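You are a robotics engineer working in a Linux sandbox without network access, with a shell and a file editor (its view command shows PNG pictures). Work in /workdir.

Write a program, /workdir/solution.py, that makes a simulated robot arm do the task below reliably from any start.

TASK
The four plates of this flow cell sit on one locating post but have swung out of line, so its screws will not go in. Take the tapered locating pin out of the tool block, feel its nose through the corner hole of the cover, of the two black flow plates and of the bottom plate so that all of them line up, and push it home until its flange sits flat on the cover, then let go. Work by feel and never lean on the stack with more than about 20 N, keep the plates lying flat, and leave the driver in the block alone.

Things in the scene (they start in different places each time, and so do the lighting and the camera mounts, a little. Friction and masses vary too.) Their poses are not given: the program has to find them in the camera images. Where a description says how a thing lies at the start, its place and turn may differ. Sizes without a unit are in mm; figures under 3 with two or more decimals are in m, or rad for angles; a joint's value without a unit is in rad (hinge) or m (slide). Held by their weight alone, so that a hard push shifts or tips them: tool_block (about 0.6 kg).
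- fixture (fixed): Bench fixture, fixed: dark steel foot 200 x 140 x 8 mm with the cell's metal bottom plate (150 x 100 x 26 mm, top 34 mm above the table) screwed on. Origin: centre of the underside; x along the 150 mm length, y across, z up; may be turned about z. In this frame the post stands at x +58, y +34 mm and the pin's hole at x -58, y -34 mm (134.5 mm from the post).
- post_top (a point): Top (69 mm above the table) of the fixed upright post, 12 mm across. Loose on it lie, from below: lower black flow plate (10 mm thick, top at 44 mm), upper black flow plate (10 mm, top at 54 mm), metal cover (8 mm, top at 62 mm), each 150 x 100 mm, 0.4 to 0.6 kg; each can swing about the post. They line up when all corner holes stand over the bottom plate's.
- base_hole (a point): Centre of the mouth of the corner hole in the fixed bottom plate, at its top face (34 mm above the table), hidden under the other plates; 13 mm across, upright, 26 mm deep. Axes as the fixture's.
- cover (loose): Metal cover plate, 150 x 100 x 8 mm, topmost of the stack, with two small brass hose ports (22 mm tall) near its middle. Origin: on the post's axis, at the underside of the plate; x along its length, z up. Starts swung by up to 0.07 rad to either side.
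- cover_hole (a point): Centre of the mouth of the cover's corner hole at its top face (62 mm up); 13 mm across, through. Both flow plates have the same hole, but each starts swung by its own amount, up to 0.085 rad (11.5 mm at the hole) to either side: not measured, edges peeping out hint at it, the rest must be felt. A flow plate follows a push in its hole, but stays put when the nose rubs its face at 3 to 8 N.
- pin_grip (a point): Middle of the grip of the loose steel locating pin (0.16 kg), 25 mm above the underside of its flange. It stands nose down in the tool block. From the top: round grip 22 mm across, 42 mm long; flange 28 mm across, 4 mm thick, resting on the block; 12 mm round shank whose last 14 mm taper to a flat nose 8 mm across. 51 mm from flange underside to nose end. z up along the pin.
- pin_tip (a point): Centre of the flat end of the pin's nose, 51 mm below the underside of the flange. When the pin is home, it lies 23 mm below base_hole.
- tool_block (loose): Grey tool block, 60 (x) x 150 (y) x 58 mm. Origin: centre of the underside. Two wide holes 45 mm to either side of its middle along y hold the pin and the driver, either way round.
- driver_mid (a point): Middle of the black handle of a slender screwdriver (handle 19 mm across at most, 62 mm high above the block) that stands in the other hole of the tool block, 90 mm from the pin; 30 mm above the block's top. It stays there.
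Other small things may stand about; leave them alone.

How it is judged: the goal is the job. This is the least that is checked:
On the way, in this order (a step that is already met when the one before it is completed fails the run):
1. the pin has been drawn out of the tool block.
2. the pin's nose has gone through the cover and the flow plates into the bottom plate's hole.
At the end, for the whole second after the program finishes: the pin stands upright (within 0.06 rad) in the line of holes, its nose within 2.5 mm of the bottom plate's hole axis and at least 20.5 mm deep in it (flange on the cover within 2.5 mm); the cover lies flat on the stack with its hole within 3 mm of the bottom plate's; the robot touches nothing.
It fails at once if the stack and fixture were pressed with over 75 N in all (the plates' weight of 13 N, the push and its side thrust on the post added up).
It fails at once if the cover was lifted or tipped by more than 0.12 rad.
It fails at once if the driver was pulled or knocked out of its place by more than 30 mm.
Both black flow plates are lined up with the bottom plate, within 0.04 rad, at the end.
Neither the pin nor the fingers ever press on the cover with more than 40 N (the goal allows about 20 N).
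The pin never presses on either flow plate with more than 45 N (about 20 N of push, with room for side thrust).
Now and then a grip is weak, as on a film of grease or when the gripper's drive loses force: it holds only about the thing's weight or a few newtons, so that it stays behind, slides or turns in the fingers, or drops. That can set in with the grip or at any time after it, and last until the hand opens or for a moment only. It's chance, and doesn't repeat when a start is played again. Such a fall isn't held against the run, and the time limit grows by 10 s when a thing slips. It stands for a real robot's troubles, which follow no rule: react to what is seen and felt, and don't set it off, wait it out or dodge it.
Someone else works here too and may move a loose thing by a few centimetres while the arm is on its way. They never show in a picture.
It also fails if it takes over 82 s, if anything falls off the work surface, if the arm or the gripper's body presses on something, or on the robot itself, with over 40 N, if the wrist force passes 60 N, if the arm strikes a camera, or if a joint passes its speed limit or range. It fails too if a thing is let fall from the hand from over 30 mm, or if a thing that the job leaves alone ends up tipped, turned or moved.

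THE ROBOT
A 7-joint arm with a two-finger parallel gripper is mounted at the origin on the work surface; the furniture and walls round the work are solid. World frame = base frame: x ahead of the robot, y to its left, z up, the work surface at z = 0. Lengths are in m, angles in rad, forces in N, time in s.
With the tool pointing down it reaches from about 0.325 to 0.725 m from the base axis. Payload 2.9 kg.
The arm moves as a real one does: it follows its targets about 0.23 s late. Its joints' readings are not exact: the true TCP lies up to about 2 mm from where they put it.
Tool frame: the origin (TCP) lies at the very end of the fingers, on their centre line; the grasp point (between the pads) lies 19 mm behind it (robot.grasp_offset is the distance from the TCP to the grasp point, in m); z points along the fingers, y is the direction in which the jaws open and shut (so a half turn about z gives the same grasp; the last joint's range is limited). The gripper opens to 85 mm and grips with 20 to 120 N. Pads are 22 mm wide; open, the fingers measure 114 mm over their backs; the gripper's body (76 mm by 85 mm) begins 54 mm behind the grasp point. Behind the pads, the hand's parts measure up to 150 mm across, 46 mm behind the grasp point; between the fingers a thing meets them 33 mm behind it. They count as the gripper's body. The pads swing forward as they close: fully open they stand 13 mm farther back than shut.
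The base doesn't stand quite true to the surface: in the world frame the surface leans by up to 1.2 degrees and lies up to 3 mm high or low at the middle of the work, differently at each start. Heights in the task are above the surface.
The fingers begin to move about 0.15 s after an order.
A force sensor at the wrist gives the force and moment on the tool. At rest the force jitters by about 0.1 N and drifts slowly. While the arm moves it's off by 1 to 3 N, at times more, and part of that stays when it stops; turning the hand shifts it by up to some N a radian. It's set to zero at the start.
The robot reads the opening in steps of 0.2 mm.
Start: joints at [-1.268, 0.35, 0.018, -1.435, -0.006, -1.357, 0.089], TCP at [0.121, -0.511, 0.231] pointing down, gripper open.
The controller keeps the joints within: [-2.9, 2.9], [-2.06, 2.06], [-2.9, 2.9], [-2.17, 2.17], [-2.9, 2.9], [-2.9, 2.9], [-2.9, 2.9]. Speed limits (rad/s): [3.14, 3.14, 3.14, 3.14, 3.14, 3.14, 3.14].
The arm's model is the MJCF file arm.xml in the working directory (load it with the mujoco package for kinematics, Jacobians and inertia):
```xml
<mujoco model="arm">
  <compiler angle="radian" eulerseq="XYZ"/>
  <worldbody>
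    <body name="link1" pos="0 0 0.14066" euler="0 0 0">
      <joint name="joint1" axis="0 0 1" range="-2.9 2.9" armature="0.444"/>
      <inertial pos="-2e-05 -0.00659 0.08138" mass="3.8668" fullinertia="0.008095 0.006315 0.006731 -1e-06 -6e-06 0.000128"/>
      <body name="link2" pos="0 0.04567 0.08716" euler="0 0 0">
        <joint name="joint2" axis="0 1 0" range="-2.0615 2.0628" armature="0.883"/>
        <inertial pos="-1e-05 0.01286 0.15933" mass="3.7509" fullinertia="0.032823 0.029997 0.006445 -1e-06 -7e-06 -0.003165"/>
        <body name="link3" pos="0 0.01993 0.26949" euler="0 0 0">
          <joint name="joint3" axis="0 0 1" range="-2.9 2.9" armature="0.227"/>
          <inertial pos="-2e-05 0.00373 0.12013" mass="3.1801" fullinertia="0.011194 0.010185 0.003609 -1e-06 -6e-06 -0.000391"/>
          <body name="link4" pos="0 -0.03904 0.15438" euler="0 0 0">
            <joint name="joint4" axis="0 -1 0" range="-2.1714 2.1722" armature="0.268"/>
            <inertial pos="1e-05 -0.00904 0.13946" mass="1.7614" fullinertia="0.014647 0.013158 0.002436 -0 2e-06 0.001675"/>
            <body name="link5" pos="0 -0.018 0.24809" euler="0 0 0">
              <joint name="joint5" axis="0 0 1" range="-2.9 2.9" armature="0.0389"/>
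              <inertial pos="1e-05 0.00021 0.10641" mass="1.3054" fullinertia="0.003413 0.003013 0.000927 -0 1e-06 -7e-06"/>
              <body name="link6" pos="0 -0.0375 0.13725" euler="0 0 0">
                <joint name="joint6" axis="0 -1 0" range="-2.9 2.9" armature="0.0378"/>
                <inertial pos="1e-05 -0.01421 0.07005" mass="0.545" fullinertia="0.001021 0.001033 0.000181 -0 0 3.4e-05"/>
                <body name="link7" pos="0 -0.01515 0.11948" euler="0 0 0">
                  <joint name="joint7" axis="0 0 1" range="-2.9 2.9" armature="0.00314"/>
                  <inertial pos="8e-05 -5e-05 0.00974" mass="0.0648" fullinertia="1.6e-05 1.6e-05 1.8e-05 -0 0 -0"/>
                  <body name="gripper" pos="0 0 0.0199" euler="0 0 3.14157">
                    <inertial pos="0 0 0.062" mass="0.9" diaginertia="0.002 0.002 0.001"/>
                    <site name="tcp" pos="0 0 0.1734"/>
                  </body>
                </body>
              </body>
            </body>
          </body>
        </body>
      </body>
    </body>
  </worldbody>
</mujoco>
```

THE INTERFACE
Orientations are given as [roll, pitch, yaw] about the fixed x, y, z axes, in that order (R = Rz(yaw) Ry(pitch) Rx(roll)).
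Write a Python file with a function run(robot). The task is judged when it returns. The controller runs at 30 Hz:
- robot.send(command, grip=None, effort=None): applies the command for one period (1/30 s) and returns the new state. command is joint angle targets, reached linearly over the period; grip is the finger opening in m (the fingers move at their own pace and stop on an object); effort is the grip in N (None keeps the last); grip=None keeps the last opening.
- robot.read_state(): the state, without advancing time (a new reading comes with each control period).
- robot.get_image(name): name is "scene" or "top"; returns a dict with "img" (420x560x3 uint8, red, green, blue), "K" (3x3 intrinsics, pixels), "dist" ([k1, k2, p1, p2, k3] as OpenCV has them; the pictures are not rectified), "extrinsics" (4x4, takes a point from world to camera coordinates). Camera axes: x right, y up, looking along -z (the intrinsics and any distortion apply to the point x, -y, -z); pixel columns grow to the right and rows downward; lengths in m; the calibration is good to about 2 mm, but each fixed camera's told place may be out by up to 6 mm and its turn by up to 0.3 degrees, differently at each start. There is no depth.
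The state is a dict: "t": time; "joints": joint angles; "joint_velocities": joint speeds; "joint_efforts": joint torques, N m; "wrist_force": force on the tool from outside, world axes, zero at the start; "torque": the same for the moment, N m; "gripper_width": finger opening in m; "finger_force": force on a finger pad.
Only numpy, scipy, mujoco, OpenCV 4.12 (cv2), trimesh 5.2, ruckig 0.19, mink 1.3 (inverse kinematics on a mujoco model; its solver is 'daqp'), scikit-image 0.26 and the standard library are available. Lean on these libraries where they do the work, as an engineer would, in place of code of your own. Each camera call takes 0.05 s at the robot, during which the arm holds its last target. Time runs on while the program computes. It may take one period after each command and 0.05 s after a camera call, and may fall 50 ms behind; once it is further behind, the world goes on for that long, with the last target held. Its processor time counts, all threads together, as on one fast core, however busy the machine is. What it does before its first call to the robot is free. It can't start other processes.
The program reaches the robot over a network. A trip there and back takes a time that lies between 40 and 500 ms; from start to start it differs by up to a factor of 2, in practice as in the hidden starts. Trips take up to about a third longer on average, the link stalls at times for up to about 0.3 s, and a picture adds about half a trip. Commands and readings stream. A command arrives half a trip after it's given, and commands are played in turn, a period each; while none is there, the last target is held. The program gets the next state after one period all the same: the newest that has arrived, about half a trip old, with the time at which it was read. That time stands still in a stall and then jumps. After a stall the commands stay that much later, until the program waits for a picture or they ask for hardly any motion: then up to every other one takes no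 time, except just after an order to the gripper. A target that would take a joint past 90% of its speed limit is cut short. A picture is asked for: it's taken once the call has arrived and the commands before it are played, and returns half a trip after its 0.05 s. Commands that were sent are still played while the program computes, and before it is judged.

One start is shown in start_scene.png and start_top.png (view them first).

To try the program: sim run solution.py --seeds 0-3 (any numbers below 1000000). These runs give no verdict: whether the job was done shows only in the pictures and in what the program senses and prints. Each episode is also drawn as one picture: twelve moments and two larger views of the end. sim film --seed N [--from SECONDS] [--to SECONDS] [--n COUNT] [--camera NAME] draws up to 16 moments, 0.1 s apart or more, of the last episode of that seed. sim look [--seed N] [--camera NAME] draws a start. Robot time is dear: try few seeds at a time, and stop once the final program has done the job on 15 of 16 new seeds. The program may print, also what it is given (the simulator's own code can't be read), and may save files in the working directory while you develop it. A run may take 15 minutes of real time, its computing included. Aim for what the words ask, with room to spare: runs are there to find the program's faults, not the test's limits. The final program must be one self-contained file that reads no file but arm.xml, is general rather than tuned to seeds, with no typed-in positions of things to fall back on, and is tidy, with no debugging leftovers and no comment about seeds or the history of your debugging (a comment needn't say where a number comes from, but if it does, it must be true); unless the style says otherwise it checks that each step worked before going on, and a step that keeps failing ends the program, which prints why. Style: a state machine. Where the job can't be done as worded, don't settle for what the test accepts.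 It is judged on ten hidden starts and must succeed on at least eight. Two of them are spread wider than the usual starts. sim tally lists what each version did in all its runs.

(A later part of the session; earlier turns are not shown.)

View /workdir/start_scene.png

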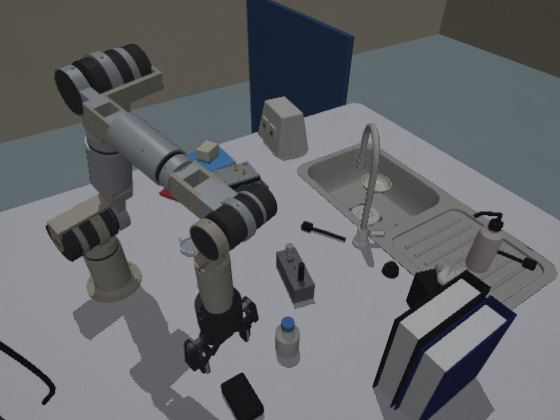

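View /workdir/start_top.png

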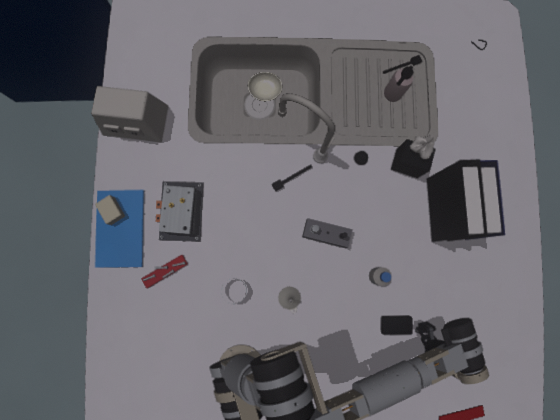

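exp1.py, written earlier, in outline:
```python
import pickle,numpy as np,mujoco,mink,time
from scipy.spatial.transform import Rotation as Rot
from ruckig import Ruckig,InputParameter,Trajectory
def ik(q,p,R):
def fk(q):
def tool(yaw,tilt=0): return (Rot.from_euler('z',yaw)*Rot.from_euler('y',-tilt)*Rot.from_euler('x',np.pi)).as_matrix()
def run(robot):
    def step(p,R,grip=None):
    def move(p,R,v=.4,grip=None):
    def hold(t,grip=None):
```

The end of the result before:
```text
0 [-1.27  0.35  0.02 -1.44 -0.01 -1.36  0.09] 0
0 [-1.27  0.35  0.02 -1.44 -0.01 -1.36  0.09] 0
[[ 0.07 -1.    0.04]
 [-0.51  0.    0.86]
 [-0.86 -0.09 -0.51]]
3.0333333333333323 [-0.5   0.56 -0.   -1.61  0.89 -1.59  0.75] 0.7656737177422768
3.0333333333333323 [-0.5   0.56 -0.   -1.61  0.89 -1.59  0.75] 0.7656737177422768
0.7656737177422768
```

```bash
cd /workdir; sim run exp4.py --seeds 1-10 | grep -v drawn | head -8; python -c "
import pickle,numpy as np,cv2,glob
z=lambda a:cv2.resize(cv2.convertScaleAbs(a[...,::-1],alpha=1.5),None,fx=4,fy=4,interpolation=0)
r=[]
for f in sorted(glob.glob('data/s*.pkl')):
  P=pickle.load(open(f,'rb'));c=P[1][0];print(f,np.linalg.inv(c['extrinsics'])[:3,3].round(3),c['K'][0,0].round(),c['dist'][0].round(3),P[1][2]['t'])
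  Q=(c['extrinsics']@[.46,0,.18,1])[:3]*[1,-1,-1];u,v=(c['K']@Q/Q[2])[:2].astype(int)
  r.append(z(c['img'][v-45:v+45,u-25:u+70]))
cv2.imwrite('m2.png',np.vstack([np.hstack(r[:5]),np.hstack(r[5:])]))
"
```

View /workdir/m2.png

```text
seed 1: ran (5.06 s)
  peaks (forces smoothed over 0.04 s; joint_speed as a share of its limit): {'wrist_N': 1.85, 'joint_speed': 0.23}
seed 2: ran (4.97 s)
  peaks (forces smoothed over 0.04 s; joint_speed as a share of its limit): {'wrist_N': 1.38, 'joint_speed': 0.24}
seed 3: ran (4.91 s)
  peaks (forces smoothed over 0.04 s; joint_speed as a share of its limit): {'wrist_N': 1.49, 'joint_speed': 0.24}
seed 4: ran (5.06 s)
  peaks (forces smoothed over 0.04 s; joint_speed as a share of its limit): {'wrist_N': 1.71, 'joint_speed': 0.23}
data/s329326.pkl [ 0.329 -0.116  1.4  ] 415.0 -0.113 3.2667
data/s332781.pkl [ 0.333 -0.125  1.407] 415.0 -0.113 3.3
data/s336958.pkl [ 0.337 -0.127  1.409] 415.0 -0.113 3.2917
data/s340873.pkl [ 0.341 -0.092  1.401] 415.0 -0.113 3.4
data/s344050.pkl [ 0.344 -0.113  1.378] 415.0 -0.113 3.3417
data/s348761.pkl [ 0.349 -0.096  1.407] 415.0 -0.113 3.3
data/s360154.pkl [ 0.36  -0.125  1.413] 415.0 -0.113 3.3333
data/s364086.pkl [ 0.364 -0.116  1.415] 415.0 -0.113 3.2917
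data/s374047.pkl [ 0.374 -0.097  1.382] 415.0 -0.113 3.3583
data/s378539.pkl [ 0.379 -0.098  1.383] 415.0 -0.113 3.35
```

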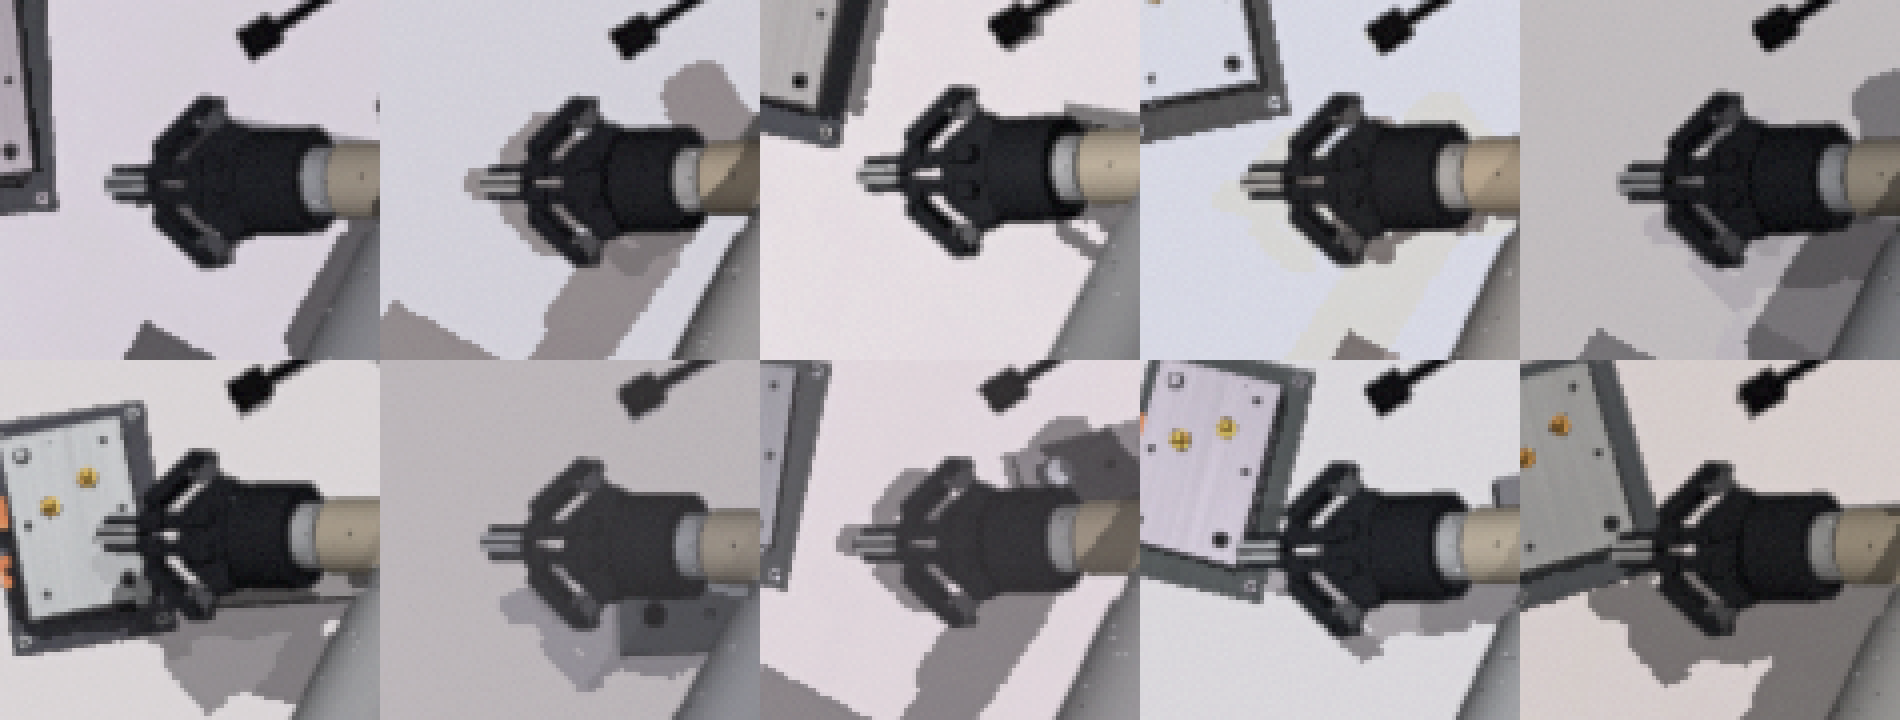

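```bash
cd /workdir; cat > tmpl.py <<'E'
import pickle,numpy as np,cv2,glob
from exp1 import fk
def proj(c,P):
    Q=(P@c['extrinsics'][:3,:3].T+c['extrinsics'][:3,3])*[1,-1,-1]
    return cv2.projectPoints(Q.reshape(-1,3),np.zeros(3),np.zeros(3),c['K'],c['dist'])[0].reshape(*P.shape[:-1],2).astype('f')
Y,Z=np.meshgrid(np.arange(-90,90.1,.5),np.arange(-240,30.1,.5),indexing='ij')
ims=[]
for f in sorted(glob.glob('data/s*.pkl')):
    P=pickle.load(open(f,'rb'));c=P[1][0];p,R=fk(P[1][2]['joints'])
    W=p+(Y[...,None]*R[:,1]+Z[...,None]*R[:,2])*1e-3
    g=cv2.remap(c['img'].astype('f'),proj(c,W),None,cv2.INTER_CUBIC).mean(2)
    b=np.median(g[150:210,220:300]);w=np.percentile(g,90);ims.append(((g-b)/(w-b)).astype('f'))
ref=ims[2];cl=lambda a:np.minimum(a,.3)
for it in range(3):
    sh=[];al=[]
    for g in ims:
        M=np.eye(2,3,dtype='f')
        for k in (21,3): _,M=cv2.findTransformECC(cl(ref),cl(g),M,cv2.MOTION_TRANSLATION,(3,100,1e-6),None,k)
        sh.append(M[:,2].copy())
    sh=np.array(sh);sh-=sh.mean(0)
    al=[cv2.warpAffine(g,np.c_[np.eye(2),s],g.shape[::-1],flags=cv2.WARP_INVERSE_MAP|1) for g,s in zip(ims,sh)]
    ref=np.median(al,0)
print((sh*.5).round(1))
_,M=cv2.findTransformECC(cl(ref[::-1]).copy(),cl(ref),np.eye(2,3,dtype='f'),cv2.MOTION_TRANSLATION);print('sym',M[:,2]*.25)
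ref=np.percentile(al,75,axis=0).astype('f')
ref=cv2.warpAffine(ref,np.c_[np.eye(2),[0,M[1,2]/2]],ref.shape[::-1],flags=cv2.WARP_INVERSE_MAP|1);ref=np.maximum(ref,ref[::-1])*.5+.25*(ref+ref[::-1])
np.save('data/ref.npy',ref)
from skimage.measure import find_contours,approximate_polygon
C=max(find_contours(ref,.5),key=len);A=approximate_polygon(C,1.0)
print([(round(a[0]*.5-90,1),round(a[1]*.5-240,1)) for a in A.tolist() if a[0]>=170])
o=cv2.cvtColor(np.uint8(cv2.resize(ref,None,fx=3,fy=3).clip(0,1)*255),8)
cv2.polylines(o,[np.int32(A[:,::-1]*3+1)],False,(0,0,255))
for z in range(-240,30,20): cv2.line(o,((z+240)*6,0),((z+240)*6,2000),(0,160,0));cv2.putText(o,str(z),((z+240)*6,20),0,.5,(0,0,255))
cv2.imwrite('m.png',o)
print(ref[180,440:520].round(2),ref[172,440:520].round(2))
E
python tmpl.py
```

View /workdir/m.png

```text
[[-6.2 -0.3]
 [-0.8  1.1]
 [ 0.2 -4.3]
 [-3.4  0.8]
 [-0.8 -0.4]
 [ 2.5 -6.4]
 [-3.1  0.1]
 [ 1.2 -0.1]
 [ 2.   5.3]
 [ 8.4  4.1]]
sym [-0.0190751 -0.7575491]
[(28.9, -240.0), (29.2, -239.5), (27.2, -239.0), (27.3, -237.0), (25.2, -236.5), (26.3, -233.5), (26.1, -204.5), (25.6, -194.5), (24.3, -188.5), (26.0, -186.0), (34.5, -178.3), (37.2, -171.5), (37.8, -163.0), (37.7, -122.0), (40.9, -113.5), (42.4, -106.5), (44.0, -104.1), (50.0, -99.3), (56.0, -99.5), (59.2, -97.0), (60.5, -93.0), (61.7, -79.5), (59.9, -75.0), (31.0, -37.8), (27.5, -36.0), (22.5, -36.8), (18.5, -36.3), (15.0, -33.0), (13.2, -28.0), (12.7, -4.5), (12.0, -2.4), (10.0, -0.7), (7.7, -1.0), (6.3, -3.0), (6.5, -26.0), (5.0, -28.2), (2.7, -27.5), (1.6, -20.0), (1.9, 3.5), (1.1, 5.5), (0.0, 5.9), (-1.1, 5.5), (-1.9, 3.5), (-1.6, -20.0), (-2.7, -27.5), (-5.0, -28.2)]
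[0.33 0.33 0.33 0.33 0.33 0.33 0.33 0.33 0.34 0.34 0.34 0.35 0.35 0.35
 0.35 0.35 0.35 0.35 0.35 0.35 0.35 0.35 0.35 0.35 0.35 0.35 0.35 0.35
 0.34 0.33 0.32 0.32 0.32 0.32 0.32 0.31 0.31 0.31 0.31 0.3  0.3  0.3
 0.3  0.29 0.3  0.31 0.32 0.33 0.34 0.36 0.41 0.45 0.51 0.57 0.64 0.7
 0.76 0.81 0.86 0.92 0.96 0.97 0.98 0.99 1.01 1.01 1.01 1.01 1.01 1.
 1.   1.   1.   1.   1.   1.   1.   1.   1.   1.  ] [0.66 0.66 0.66 0.66 0.66 0.66 0.66 0.66 0.66 0.66 0.66 0.66 0.66 0.66
 0.66 0.67 0.67 0.67 0.67 0.67 0.67 0.67 0.67 0.67 0.66 0.66 0.66 0.66
 0.66 0.65 0.66 0.66 0.66 0.65 0.65 0.65 0.65 0.65 0.66 0.66 0.67 0.68
 0.69 0.69 0.7  0.7  0.7  0.7  0.7  0.69 0.7  0.7  0.72 0.75 0.78 0.81
 0.85 0.89 0.92 0.95 0.97 0.99 0.99 1.   1.01 1.01 1.01 1.01 1.   1.
 1.   1.   1.   1.   1.   0.99 0.99 0.99 1.   1.  ]
```

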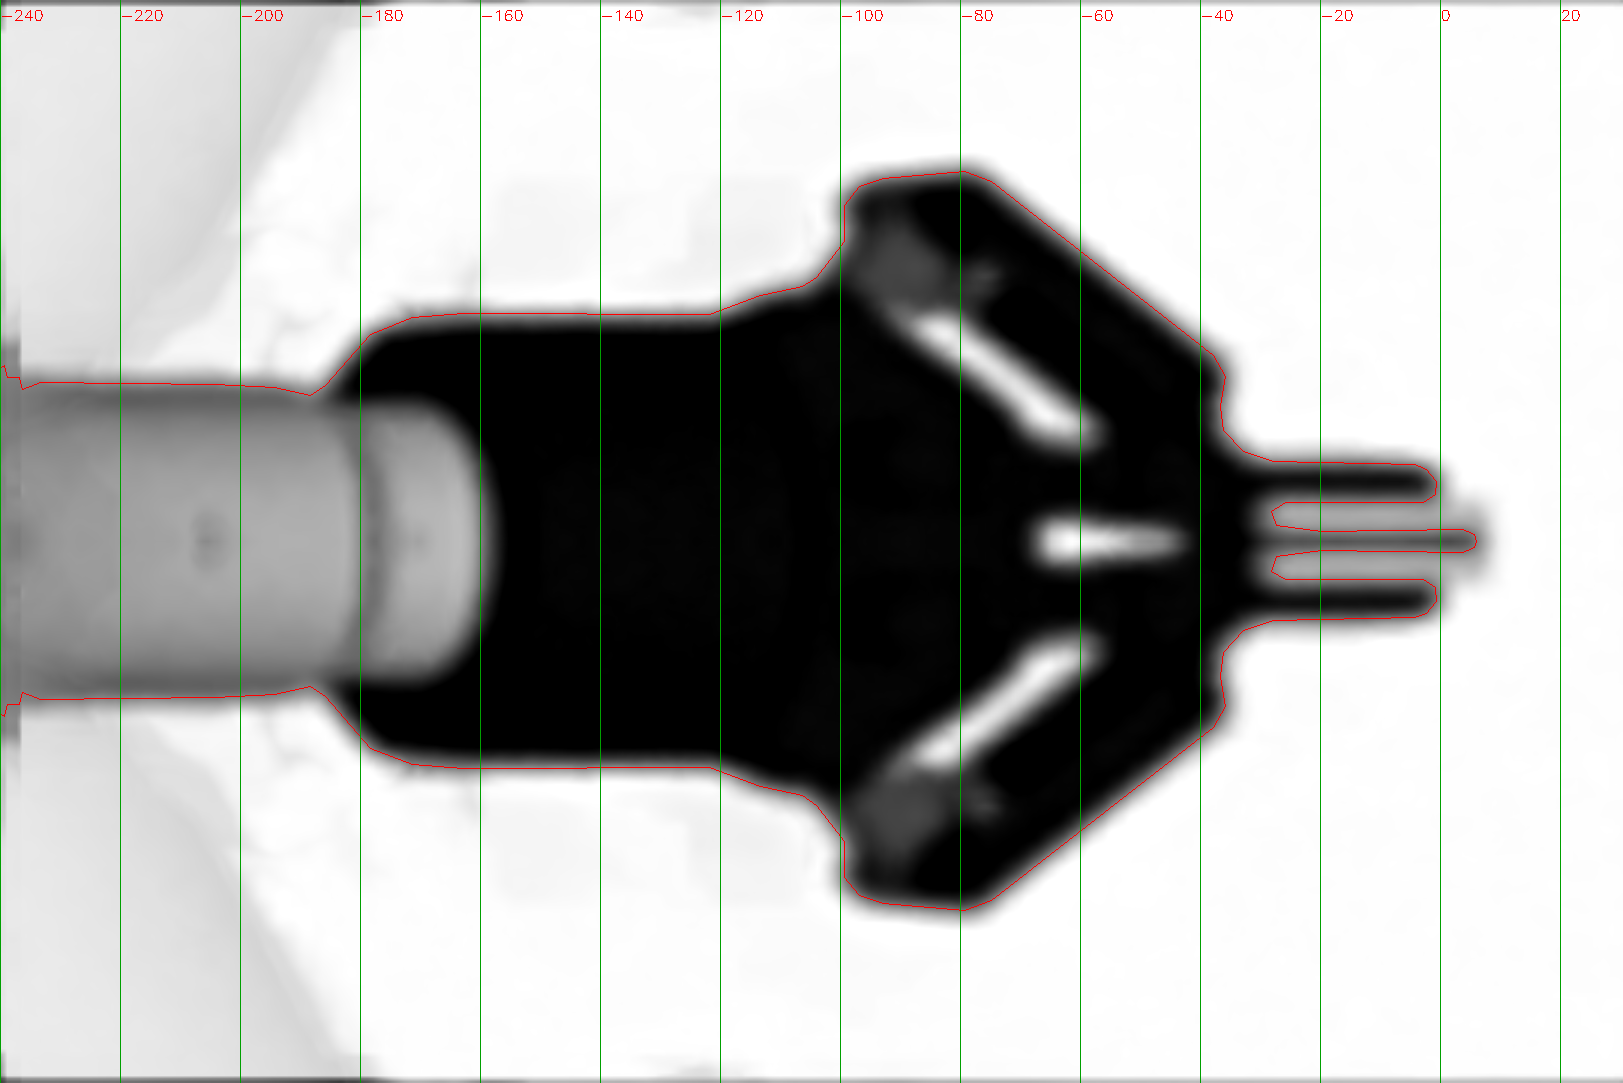

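```bash
cd /workdir; cat > vis.py <<'E'
import cv2
import numpy as np
from scipy.optimize import least_squares

MM = 1e-3
POST = np.array([58, 34]) * MM
HOLE = np.array([-58, -34]) * MM
COVER_TOP = 62 * MM
BLOCK_TOP = 58 * MM
PIN_TOP = BLOCK_TOP + 46 * MM
WORK_X, WORK_Y = (0.24, 0.76), (-0.56, 0.56)
TABS = {"lower": (-22 * MM, 42 * MM), "upper": (22 * MM, 54 * MM)}
TAB_END = 73 * MM

class StepFailed(Exception):
    pass

# ---------------------------------------------------------------- vision

def turn(angle):
    c, s = np.cos(angle), np.sin(angle)
    return np.array([[c, -s], [s, c]])


def at_height(xy, z):
    xy = np.asarray(xy)
    return np.concatenate([xy, np.full(xy.shape[:-1] + (1,), z)], axis=-1)


def rectangle(length, width):
    return np.array([[1, 1], [-1, 1], [-1, -1], [1, -1]]) * [length / 2, width / 2]


def circle(radius):
    angles = np.linspace(0, 2 * np.pi, 10, endpoint=False)
    return 1.034 * radius * np.c_[np.cos(angles), np.sin(angles)]  # same area as the true circle


def prism(outline, bottom, top):
    return np.vstack([at_height(outline, bottom), at_height(outline, top)])


def shadow(points, slope, ground):
    """Where the points' shadows fall on the level `ground`, for light of the given slope."""
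    return at_height(points[:, :2] + np.outer(points[:, 2] - ground, slope), ground)


class Picture:
    """A camera image with its calibration; `error` is how far off the camera sees things."""

    def __init__(self, shot, error=(0.0, 0.0, 0.0)):
        self.rgb = shot["img"].astype(np.float32)
        self.grey = self.rgb.mean(axis=2)
        self.K, self.dist = shot["K"], shot["dist"]
        pose = np.linalg.inv(shot["extrinsics"])
        self.axes = pose[:3, :3] * [1, -1, -1]
        self.eye = pose[:3, 3] - error

    def project(self, points):
        local = (points - self.eye) @ self.axes
        x, y = local[..., 0] / local[..., 2], local[..., 1] / local[..., 2]
        k1, k2, p1, p2, k3 = self.dist
        r2 = x * x + y * y
        gain = 1 + r2 * (k1 + r2 * (k2 + r2 * k3))
        u = x * gain + 2 * p1 * x * y + p2 * (r2 + 2 * x * x)
        v = y * gain + 2 * p2 * x * y + p1 * (r2 + 2 * y * y)
        return np.stack([u, v], axis=-1) @ self.K[:2, :2].T + self.K[:2, 2]

    def sample(self, points, image=None):
        """Image values at an (m, n, 3) array of world points."""
        image = self.grey if image is None else image
        return cv2.remap(image, self.project(points).astype(np.float32), None, cv2.INTER_LINEAR,
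                         borderMode=cv2.BORDER_REPLICATE)

    def plan_view(self, z, cell):
        """The work area's points at height z, and the colours seen there."""
        grid = np.stack(np.meshgrid(np.arange(*WORK_X, cell), np.arange(*WORK_Y, cell),
                                    indexing="ij"), axis=-1)
        return grid, self.sample(at_height(grid, z), self.rgb)


class ShapeFit:
    """Fits a stack of convex, evenly coloured shapes to a patch of a picture.

    `model(params)` lists (paint, 3-D corners) from back to front. The paints' colours are
    solved for; the parameters are found by robust Gauss-Newton steps.
    """

    EDGE_BLUR = 1.5  # pixels

    def __init__(self, picture, model, extent):
        self.picture, self.model = picture, model
        pixels = picture.project(extent)
        self.low = np.maximum(np.floor(pixels.min(axis=0)).astype(int), 0)
        high = np.ceil(pixels.max(axis=0)).astype(int) + 1
        patch = picture.rgb[self.low[1]:high[1], self.low[0]:high[0]]
        self.shape = patch.shape[:2]
        inside = np.zeros(self.shape, np.uint8)
        cv2.fillConvexPoly(inside, cv2.convexHull(np.int32(np.round(pixels - self.low))), 1)
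        self.inside = inside.ravel().astype(np.float32)
        self.seen = patch.reshape(-1, 3)
        self.scale = 0.05 * np.percentile(self.seen, 80)

    def _cover(self, corners):
        """The patch window a shape touches, and the share of each pixel it covers."""
        pixels = (self.picture.project(corners) - self.low).astype(np.float32)
        hull = cv2.convexHull(pixels)[:, 0]
        u0, v0 = np.maximum(hull.min(axis=0).astype(int) - 1, 0)
        u1, v1 = np.clip(hull.max(axis=0).astype(int) + 3, 0, self.shape[::-1])
        edges = np.concatenate([hull[1:], hull[:1]]) - hull
        edges /= np.hypot(*edges.T)[:, None] + 1e-9
        u = np.arange(u0, u1, dtype=np.float32) - hull[:, :1]
        v = np.arange(v0, v1, dtype=np.float32) - hull[:, 1:]
        depth = ((v * edges[:, :1])[:, :, None] - (u * edges[:, 1:])[:, None, :]).min(axis=0)
        return np.s_[v0:v1, u0:u1], np.clip(0.5 + depth / self.EDGE_BLUR, 0, 1)

    def _shares(self, params):
        layers = self.model(params)
        paints = {name: i + 1 for i, name in enumerate(dict.fromkeys(n for n, _ in layers))}
        shares = np.zeros((len(paints) + 1,) + self.shape, np.float32)
        shares[0] = 1
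        for name, corners in reversed(layers):
            window, cover = self._cover(corners)
            cover *= shares[0][window]
            shares[paints[name]][window] += cover
            shares[0][window] -= cover
        self.paints = paints
        return shares.reshape(len(shares), -1).T

    def _paint(self, shares):
        weight = self.inside
        for _ in range(2):
            weighted = shares.T * weight
            colours = np.linalg.solve(weighted @ shares + 1e-2 * np.eye(shares.shape[1]),
                                      weighted @ self.seen).astype(np.float32)
            miss = self.seen - shares @ colours
            spread = 1 + (miss ** 2).mean(axis=1) / self.scale ** 2
            weight = self.inside / np.sqrt(spread)
        self.colours = colours
        return miss, weight, float(self.inside @ (np.sqrt(spread) - 1) / self.inside.sum())

    def cost(self, params):
        return self._paint(self._shares(params))[2]

    def colour(self, paint):
        return self.colours[self.paints[paint]]

    def best(self, params, index, values):
        """The parameters with the best of `values` put in at `index`."""
        trials = np.tile(params, (len(values), 1))
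        trials[:, index] = values
        return min(trials, key=self.cost)

    def refine(self, params, steps, rounds):
        """Improves the parameters whose step (a change worth about 1 mm) is not zero."""
        params = np.array(params, float)
        nudges = np.diag(steps)[np.nonzero(steps)]
        for _ in range(rounds):
            shares = self._shares(params)
            miss, weight, _ = self._paint(shares)
            slopes = np.array([((self._shares(params + 0.2 * n) - shares) @ self.colours).ravel()
                               for n in nudges]) / 0.2
            weighted = slopes * np.repeat(weight, 3)
            change = np.linalg.solve(weighted @ slopes.T + self.scale ** 2 * np.eye(len(nudges)),
                                     weighted @ miss.ravel())
            params += np.clip(1.3 * change, -3, 3) @ nudges
        return params


LIGHT_SLOPES = [(x, y) for x in np.linspace(-0.6, 0.6, 5) for y in np.linspace(-0.6, 0.6, 5)]


def block_model(params):
    """params: x, y, yaw (the block's y points at the pin), the pin's offset, the light's slope."""
    place, axes, slope = params[:2], turn(params[2]), params[5:7]
    outline = place + rectangle(60 * MM, 150 * MM) @ axes.T
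    pin = place + axes @ [0, 45 * MM] + params[3:5]
    body = prism(outline, 0, BLOCK_TOP)
    grip = prism(pin + circle(11 * MM), BLOCK_TOP + 4 * MM, PIN_TOP)
    driver = prism(place - axes @ [0, 45 * MM] + circle(9 * MM), BLOCK_TOP, BLOCK_TOP + 60 * MM)
    return [("shadow", shadow(body, slope, 0)),
            ("side", body),
            ("top", at_height(outline, BLOCK_TOP)),
            ("shade", shadow(grip, slope, BLOCK_TOP)),
            ("shade", shadow(driver, slope, BLOCK_TOP)),
            ("dot", at_height(place + circle(3.5 * MM), BLOCK_TOP)),
            ("flange", at_height(pin + circle(14 * MM), BLOCK_TOP + 4 * MM)),
            ("grip", grip),
            ("pin", at_height(pin + circle(11 * MM), PIN_TOP)),
            ("driver", driver)]


def peaks(score, count, apart):
    """Indices of the highest local maxima of a map."""
    tops = np.argwhere(score == cv2.dilate(score, np.ones((apart, apart), np.uint8)))
    return tops[np.argsort(-score[tuple(tops.T)])[:count]]


def block_guesses(picture):
    """Rough block poses: a small dark dot, 45 mm from a black handle, on an even oblong."""
    grid, view = picture.plan_view(BLOCK_TOP, 2 * MM)
    grey = view.mean(axis=2)
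    around = cv2.medianBlur(np.uint8(grey), 9).astype(np.float32)
    dot = cv2.morphologyEx(cv2.GaussianBlur(grey, (0, 0), 0.8), cv2.MORPH_BLACKHAT,
                           cv2.getStructuringElement(cv2.MORPH_ELLIPSE, (7, 7))) / (around + 20)
    places = grid[tuple(peaks(dot, 150, 7).T)]
    yaws = np.arange(0, 2 * np.pi, 0.07)
    turns = np.array([turn(a) for a in yaws])

    def look(local, z):
        points = places[:, None, None] + np.einsum("aij,nj->ani", turns, np.array(local) * MM)
        values = picture.sample(at_height(points, z).reshape(-1, len(local), 3))
        return np.log(values + 10).reshape(len(places), len(yaws), -1)

    rim = [(x, y) for x in (-1, 1) for y in (-62, -35, -12, 12, 35, 62)]
    inner = look([(23 * x, y) for x, y in rim], BLOCK_TOP)
    outer = look([(42 * x, y) for x, y in rim] + [(x, y) for x in (-15, 15) for y in (-88, 88)],
                 BLOCK_TOP)
    level = np.median(inner, axis=2, keepdims=True)
    handle = look([(0, -45), (3, -45), (-3, -45), (0, -42), (0, -48)], BLOCK_TOP + 30 * MM)
    pin = look([(0, 45), (3, 45), (-3, 45)], PIN_TOP)
    score = (np.clip(level - handle, -1, 0.4).mean(axis=2)
             + np.clip(outer - level, -0.05, 0.15).mean(axis=2) * 2
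             + np.clip(pin - level, -1, 0.1).mean(axis=2)
             + np.clip(level - look([(0, 0)], BLOCK_TOP), -1, 0.3).mean(axis=2)
             - np.minimum(abs(inner - level), 0.3).mean(axis=2) * 3)
    order = np.argsort(-score.max(axis=1))[:3]
    return [(score[i].max(), np.r_[places[i], yaws[score[i].argmax()]]) for i in order]


def find_block(picture):
    score, pose = block_guesses(picture)[0]
    extent = pose[:2] + rectangle(95 * MM, 185 * MM) @ turn(pose[2]).T
    fit = ShapeFit(picture, block_model, prism(extent, 0, BLOCK_TOP))
    params = fit.best(np.r_[pose, 0, 0, 0, 0], [5, 6], LIGHT_SLOPES)
    params = fit.refine(params, [MM, MM, 0.015, 0, 0, 0.025, 0.025], 6)
    params = fit.refine(params, [MM, MM, 0.015, MM, MM, 0.025, 0.025], 3)
    return params, fit


def fixture_model(params):
    """params: x, y, yaw, the swings of cover, upper and lower plate, the light's slope."""
    place, axes, slope = params[:2], turn(params[2]), params[6:8]

    def swung(points, swing):
        return place + (POST + (points - POST) @ turn(swing).T) @ axes.T

    plate = rectangle(150 * MM, 100 * MM)
    foot = swung(rectangle(200 * MM, 140 * MM), 0)
    base, cover = swung(plate, 0), swung(plate, params[3])
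    stack = np.vstack([at_height(base, 8 * MM), at_height(cover, COVER_TOP)])
    layers = [("shadow", shadow(prism(foot, 0, 8 * MM), slope, 0)),
              ("shadow", shadow(stack, slope, 0)),
              ("foot", prism(foot, 0, 8 * MM)),
              ("shade", shadow(stack, slope, 8 * MM)),
              ("base side", prism(base, 8 * MM, 34 * MM)),
              ("base", at_height(base, 34 * MM))]
    for name, swing, top in (("lower", params[5], 44 * MM), ("upper", params[4], 54 * MM)):
        tab_x, tab_z = TABS[name]
        tab = rectangle(22 * MM, 24 * MM) + [tab_x, TAB_END - 12 * MM]
        layers += [("tab", at_height(swung(tab, swing), tab_z)),
                   ("flow plate", prism(swung(plate, swing), top - 10 * MM, top))]
    return layers + [("cover side", prism(cover, 54 * MM, COVER_TOP)),
                     ("cover", at_height(cover, COVER_TOP)),
                     ("hole", at_height(swung(HOLE + circle(6.5 * MM), params[3]), COVER_TOP))]


def fixture_guess(picture):
    """Rough fixture pose: a light plate with a dark corner hole, dark rim and orange tabs."""
    grid, view = picture.plan_view(COVER_TOP, 2 * MM)
    grey = view.mean(axis=2)
    hole = cv2.morphologyEx(cv2.GaussianBlur(grey, (0, 0), 1.5), cv2.MORPH_BLACKHAT,
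                            cv2.getStructuringElement(cv2.MORPH_ELLIPSE, (11, 11)))
    holes = grid[tuple(peaks(hole, 100, 7).T)]
    yaws = np.arange(-np.pi, np.pi, 0.04)
    turns = np.array([turn(a) for a in yaws])

    def look(local, image):
        offsets = np.einsum("aij,nj->ani", turns, np.array(local) * MM - HOLE)
        points = at_height(holes[:, None, None] + offsets, COVER_TOP)
        return picture.sample(points.reshape(-1, len(local), 3), image).reshape(*points.shape[:3])

    light = np.log(picture.grey + 10)
    orange = (picture.rgb[..., 0] - picture.rgb[..., 2]) / (picture.grey + 10)
    rim = np.array([(x, y) for x in (-1, 1) for y in (-0.8, -0.3, 0.3, 0.8)]
                   + [(x, -1) for x in (-0.9, -0.4, 0.1, 0.5, 0.9)] + [(-0.8, 1), (0.8, 1)])
    out = np.where(abs(rim) == 1, rim, 0) * 4.5
    step = look(rim * [75, 50] - out, light) - look(rim * [75, 50] + out, light)
    tabs = look([(x / MM, 58) for x, _ in TABS.values()], orange)
    score = (np.clip(step, -0.3, 0.3).mean(axis=2) + 0.3 * np.clip(tabs, 0, 0.5).mean(axis=2)
             + np.clip(look([(-58, -20), (-44, -34)], light).min(axis=2)
                       - look([HOLE / MM], light)[..., 0], -1, 0.3))
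    i, a = np.unravel_index(score.argmax(), score.shape)
    return score[i, a], np.r_[holes[i] - turns[a] @ HOLE, yaws[a]]


def find_fixture(picture):
    score, pose = fixture_guess(picture)
    extent = pose[:2] + rectangle(235 * MM, 185 * MM) @ turn(pose[2]).T
    fit = ShapeFit(picture, fixture_model, prism(extent, 0, 30 * MM))
    post = pose[:2] + turn(pose[2]) @ POST
    swings = np.linspace(-0.1, 0.1, 9)
    params = fit.best(np.r_[pose, np.zeros(5)], [0, 1, 2, 3],
                      [np.r_[post - turn(pose[2] - s) @ POST, pose[2] - s, s] for s in swings])
    params = fit.best(params, [6, 7], LIGHT_SLOPES)
    params = fit.refine(params, [MM, MM, 0.01, 0.01, 0, 0, 0.025, 0.025], 3)
    for index in (4, 5):
        params = fit.best(params, index, swings)
    params = fit.refine(params, [MM, MM, 0.01, 0.01, 0.015, 0.015, 0.025, 0.025], 4)
    return params, fit
E
cat > tv.py <<'E'
import pickle,glob,time
from vis import *
np.set_printoptions(precision=3,suppress=True,linewidth=200)
z=lambda a,s:cv2.resize(cv2.copyMakeBorder(np.uint8((a[...,::-1]*1.6).clip(0,255)),0,99,0,99,0)[:s[0],:s[1]],None,fx=4,fy=4,interpolation=0)
def show(fit,p,s):
    sh=fit._shares(p);fit._paint(sh);return np.vstack([z(fit.seen.reshape(*fit.shape,3),s),z((sh@fit.colours).reshape(*fit.shape,3),s)])
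B=[];F=[];R=[]
for f in sorted(glob.glob('data/s*.pkl')):
    P=Picture(pickle.load(open(f,'rb'))[0][0]);t=time.process_time()
    p,fit=find_block(P);t1=time.process_time();B.append(show(fit,p,(48,75)))
    print(np.array([g[0] for g in block_guesses(P)]),p[:3],p[3:5]*1e3,p[5:],round(fit.cost(p),3),round(t1-t,2))
    t=time.process_time();p,fit=find_fixture(P);t1=time.process_time();F.append(show(fit,p,(90,75)))
    print('    ',round(fixture_guess(P)[0],2),p,round(fit.cost(p),3),round(t1-t,2))
    g=np.stack(np.meshgrid(np.arange(-110,110,.5),np.arange(90,-80,-.5)),-1)*MM
    R.append([P.sample(at_height(p[:2]+(POST+(g-POST)@turn(s).T)@turn(p[2]).T,zz),P.rgb) for s,zz in ((p[3],.062),(p[4],.054),(p[5],.042),(0,.008))])
cv2.imwrite('m.png',np.vstack([np.hstack(B[:5]),np.hstack(B[5:])]))
cv2.imwrite('m2.png',np.vstack([np.hstack(F[:5]),np.hstack(F[5:])]))
R=[np.uint8(cv2.resize(a[...,::-1]*1.6,None,fx=2,fy=2).clip(0,255)) for a in np.mean(R,0)]
for a in R:
    for x in range(-100,101,20): cv2.line(a,((x+110)*4,0),((x+110)*4,999),(0,200,0))
    for y in range(-60,81,20): cv2.line(a,(0,(90-y)*4),(999,(90-y)*4),(0,200,0))
cv2.imwrite('m3.png',np.vstack([np.hstack(R[:2]),np.hstack(R[2:])]))
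E
OMP_NUM_THREADS=1 python tv.py
```

View /workdir/m.png

View /workdir/m2.png

View /workdir/m3.png

```text
[1.076 0.679 0.674] [ 0.49 -0.13  6.1 ] [-0.445 -0.607] [ 0.166 -0.086] 0.172 0.43
     0.75 [ 0.553  0.133  0.055  0.059  0.079 -0.048  0.091 -0.017] 0.389 0.49
[1.068 0.716 0.69 ] [ 0.461 -0.254  5.664] [-0.257 -2.116] [0.343 0.558] 0.341 0.3
     0.74 [ 0.525  0.224 -0.136  0.058 -0.017 -0.065  0.006 -0.191] 0.403 0.59
[1.026 0.679 0.661] [ 0.49  -0.221  2.957] [-0.56   1.604] [-0.03  -0.488] 0.233 0.38
     0.75 [ 0.621  0.087 -0.246  0.023 -0.033 -0.055 -0.038 -0.535] 0.543 0.5
[1.067 0.783 0.666] [ 0.362 -0.275  2.762] [ 0.776 -0.52 ] [0.039 0.187] 0.134 0.34
     0.75 [ 0.621  0.059  0.171 -0.003  0.068 -0.003  0.204 -0.284] 0.497 0.5
[1.068 0.715 0.707] [ 0.395 -0.289  3.458] [-1.392 -2.265] [0.289 0.507] 0.247 0.32
     0.72 [ 0.59   0.22  -0.161  0.016  0.023  0.076 -0.111 -0.087] 0.342 0.47
[0.938 0.704 0.662] [ 0.457 -0.15   0.075] [ 1.64  -0.035] [-0.273 -0.029] 0.263 0.31
     0.75 [ 0.49   0.035  0.164  0.042 -0.075  0.07  -0.291 -0.058] 0.425 0.49
[1.076 0.703 0.644] [ 0.415 -0.173  3.207] [ 1.445 -0.412] [-0.192  0.   ] 0.12 0.34
     0.72 [ 0.558  0.217 -0.075  0.046  0.102 -0.004 -0.219  0.007] 0.361 0.42
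[1.064 0.669 0.666] [ 0.53  -0.192  0.241] [ 0.728 -3.041] [-0.332  0.633] 0.259 0.34
     0.73 [ 0.55   0.13  -0.216  0.069 -0.019  0.066  0.085  0.118] 0.242 0.47
[1.059 0.667 0.657] [ 0.496 -0.272  0.123] [0.769 0.24 ] [-0.045 -0.05 ] 0.235 0.29
     0.75 [ 0.538  0.043 -0.256 -0.017  0.059 -0.004 -0.202 -0.28 ] 0.402 0.49
[1.067 0.72  0.678] [ 0.466 -0.173  3.188] [ 1.77  -0.812] [-0.137  0.166] 0.212 0.31
     0.75 [ 0.532  0.067  0.267  0.005  0.114  0.002 -0.159  0.208] 0.388 0.48
```

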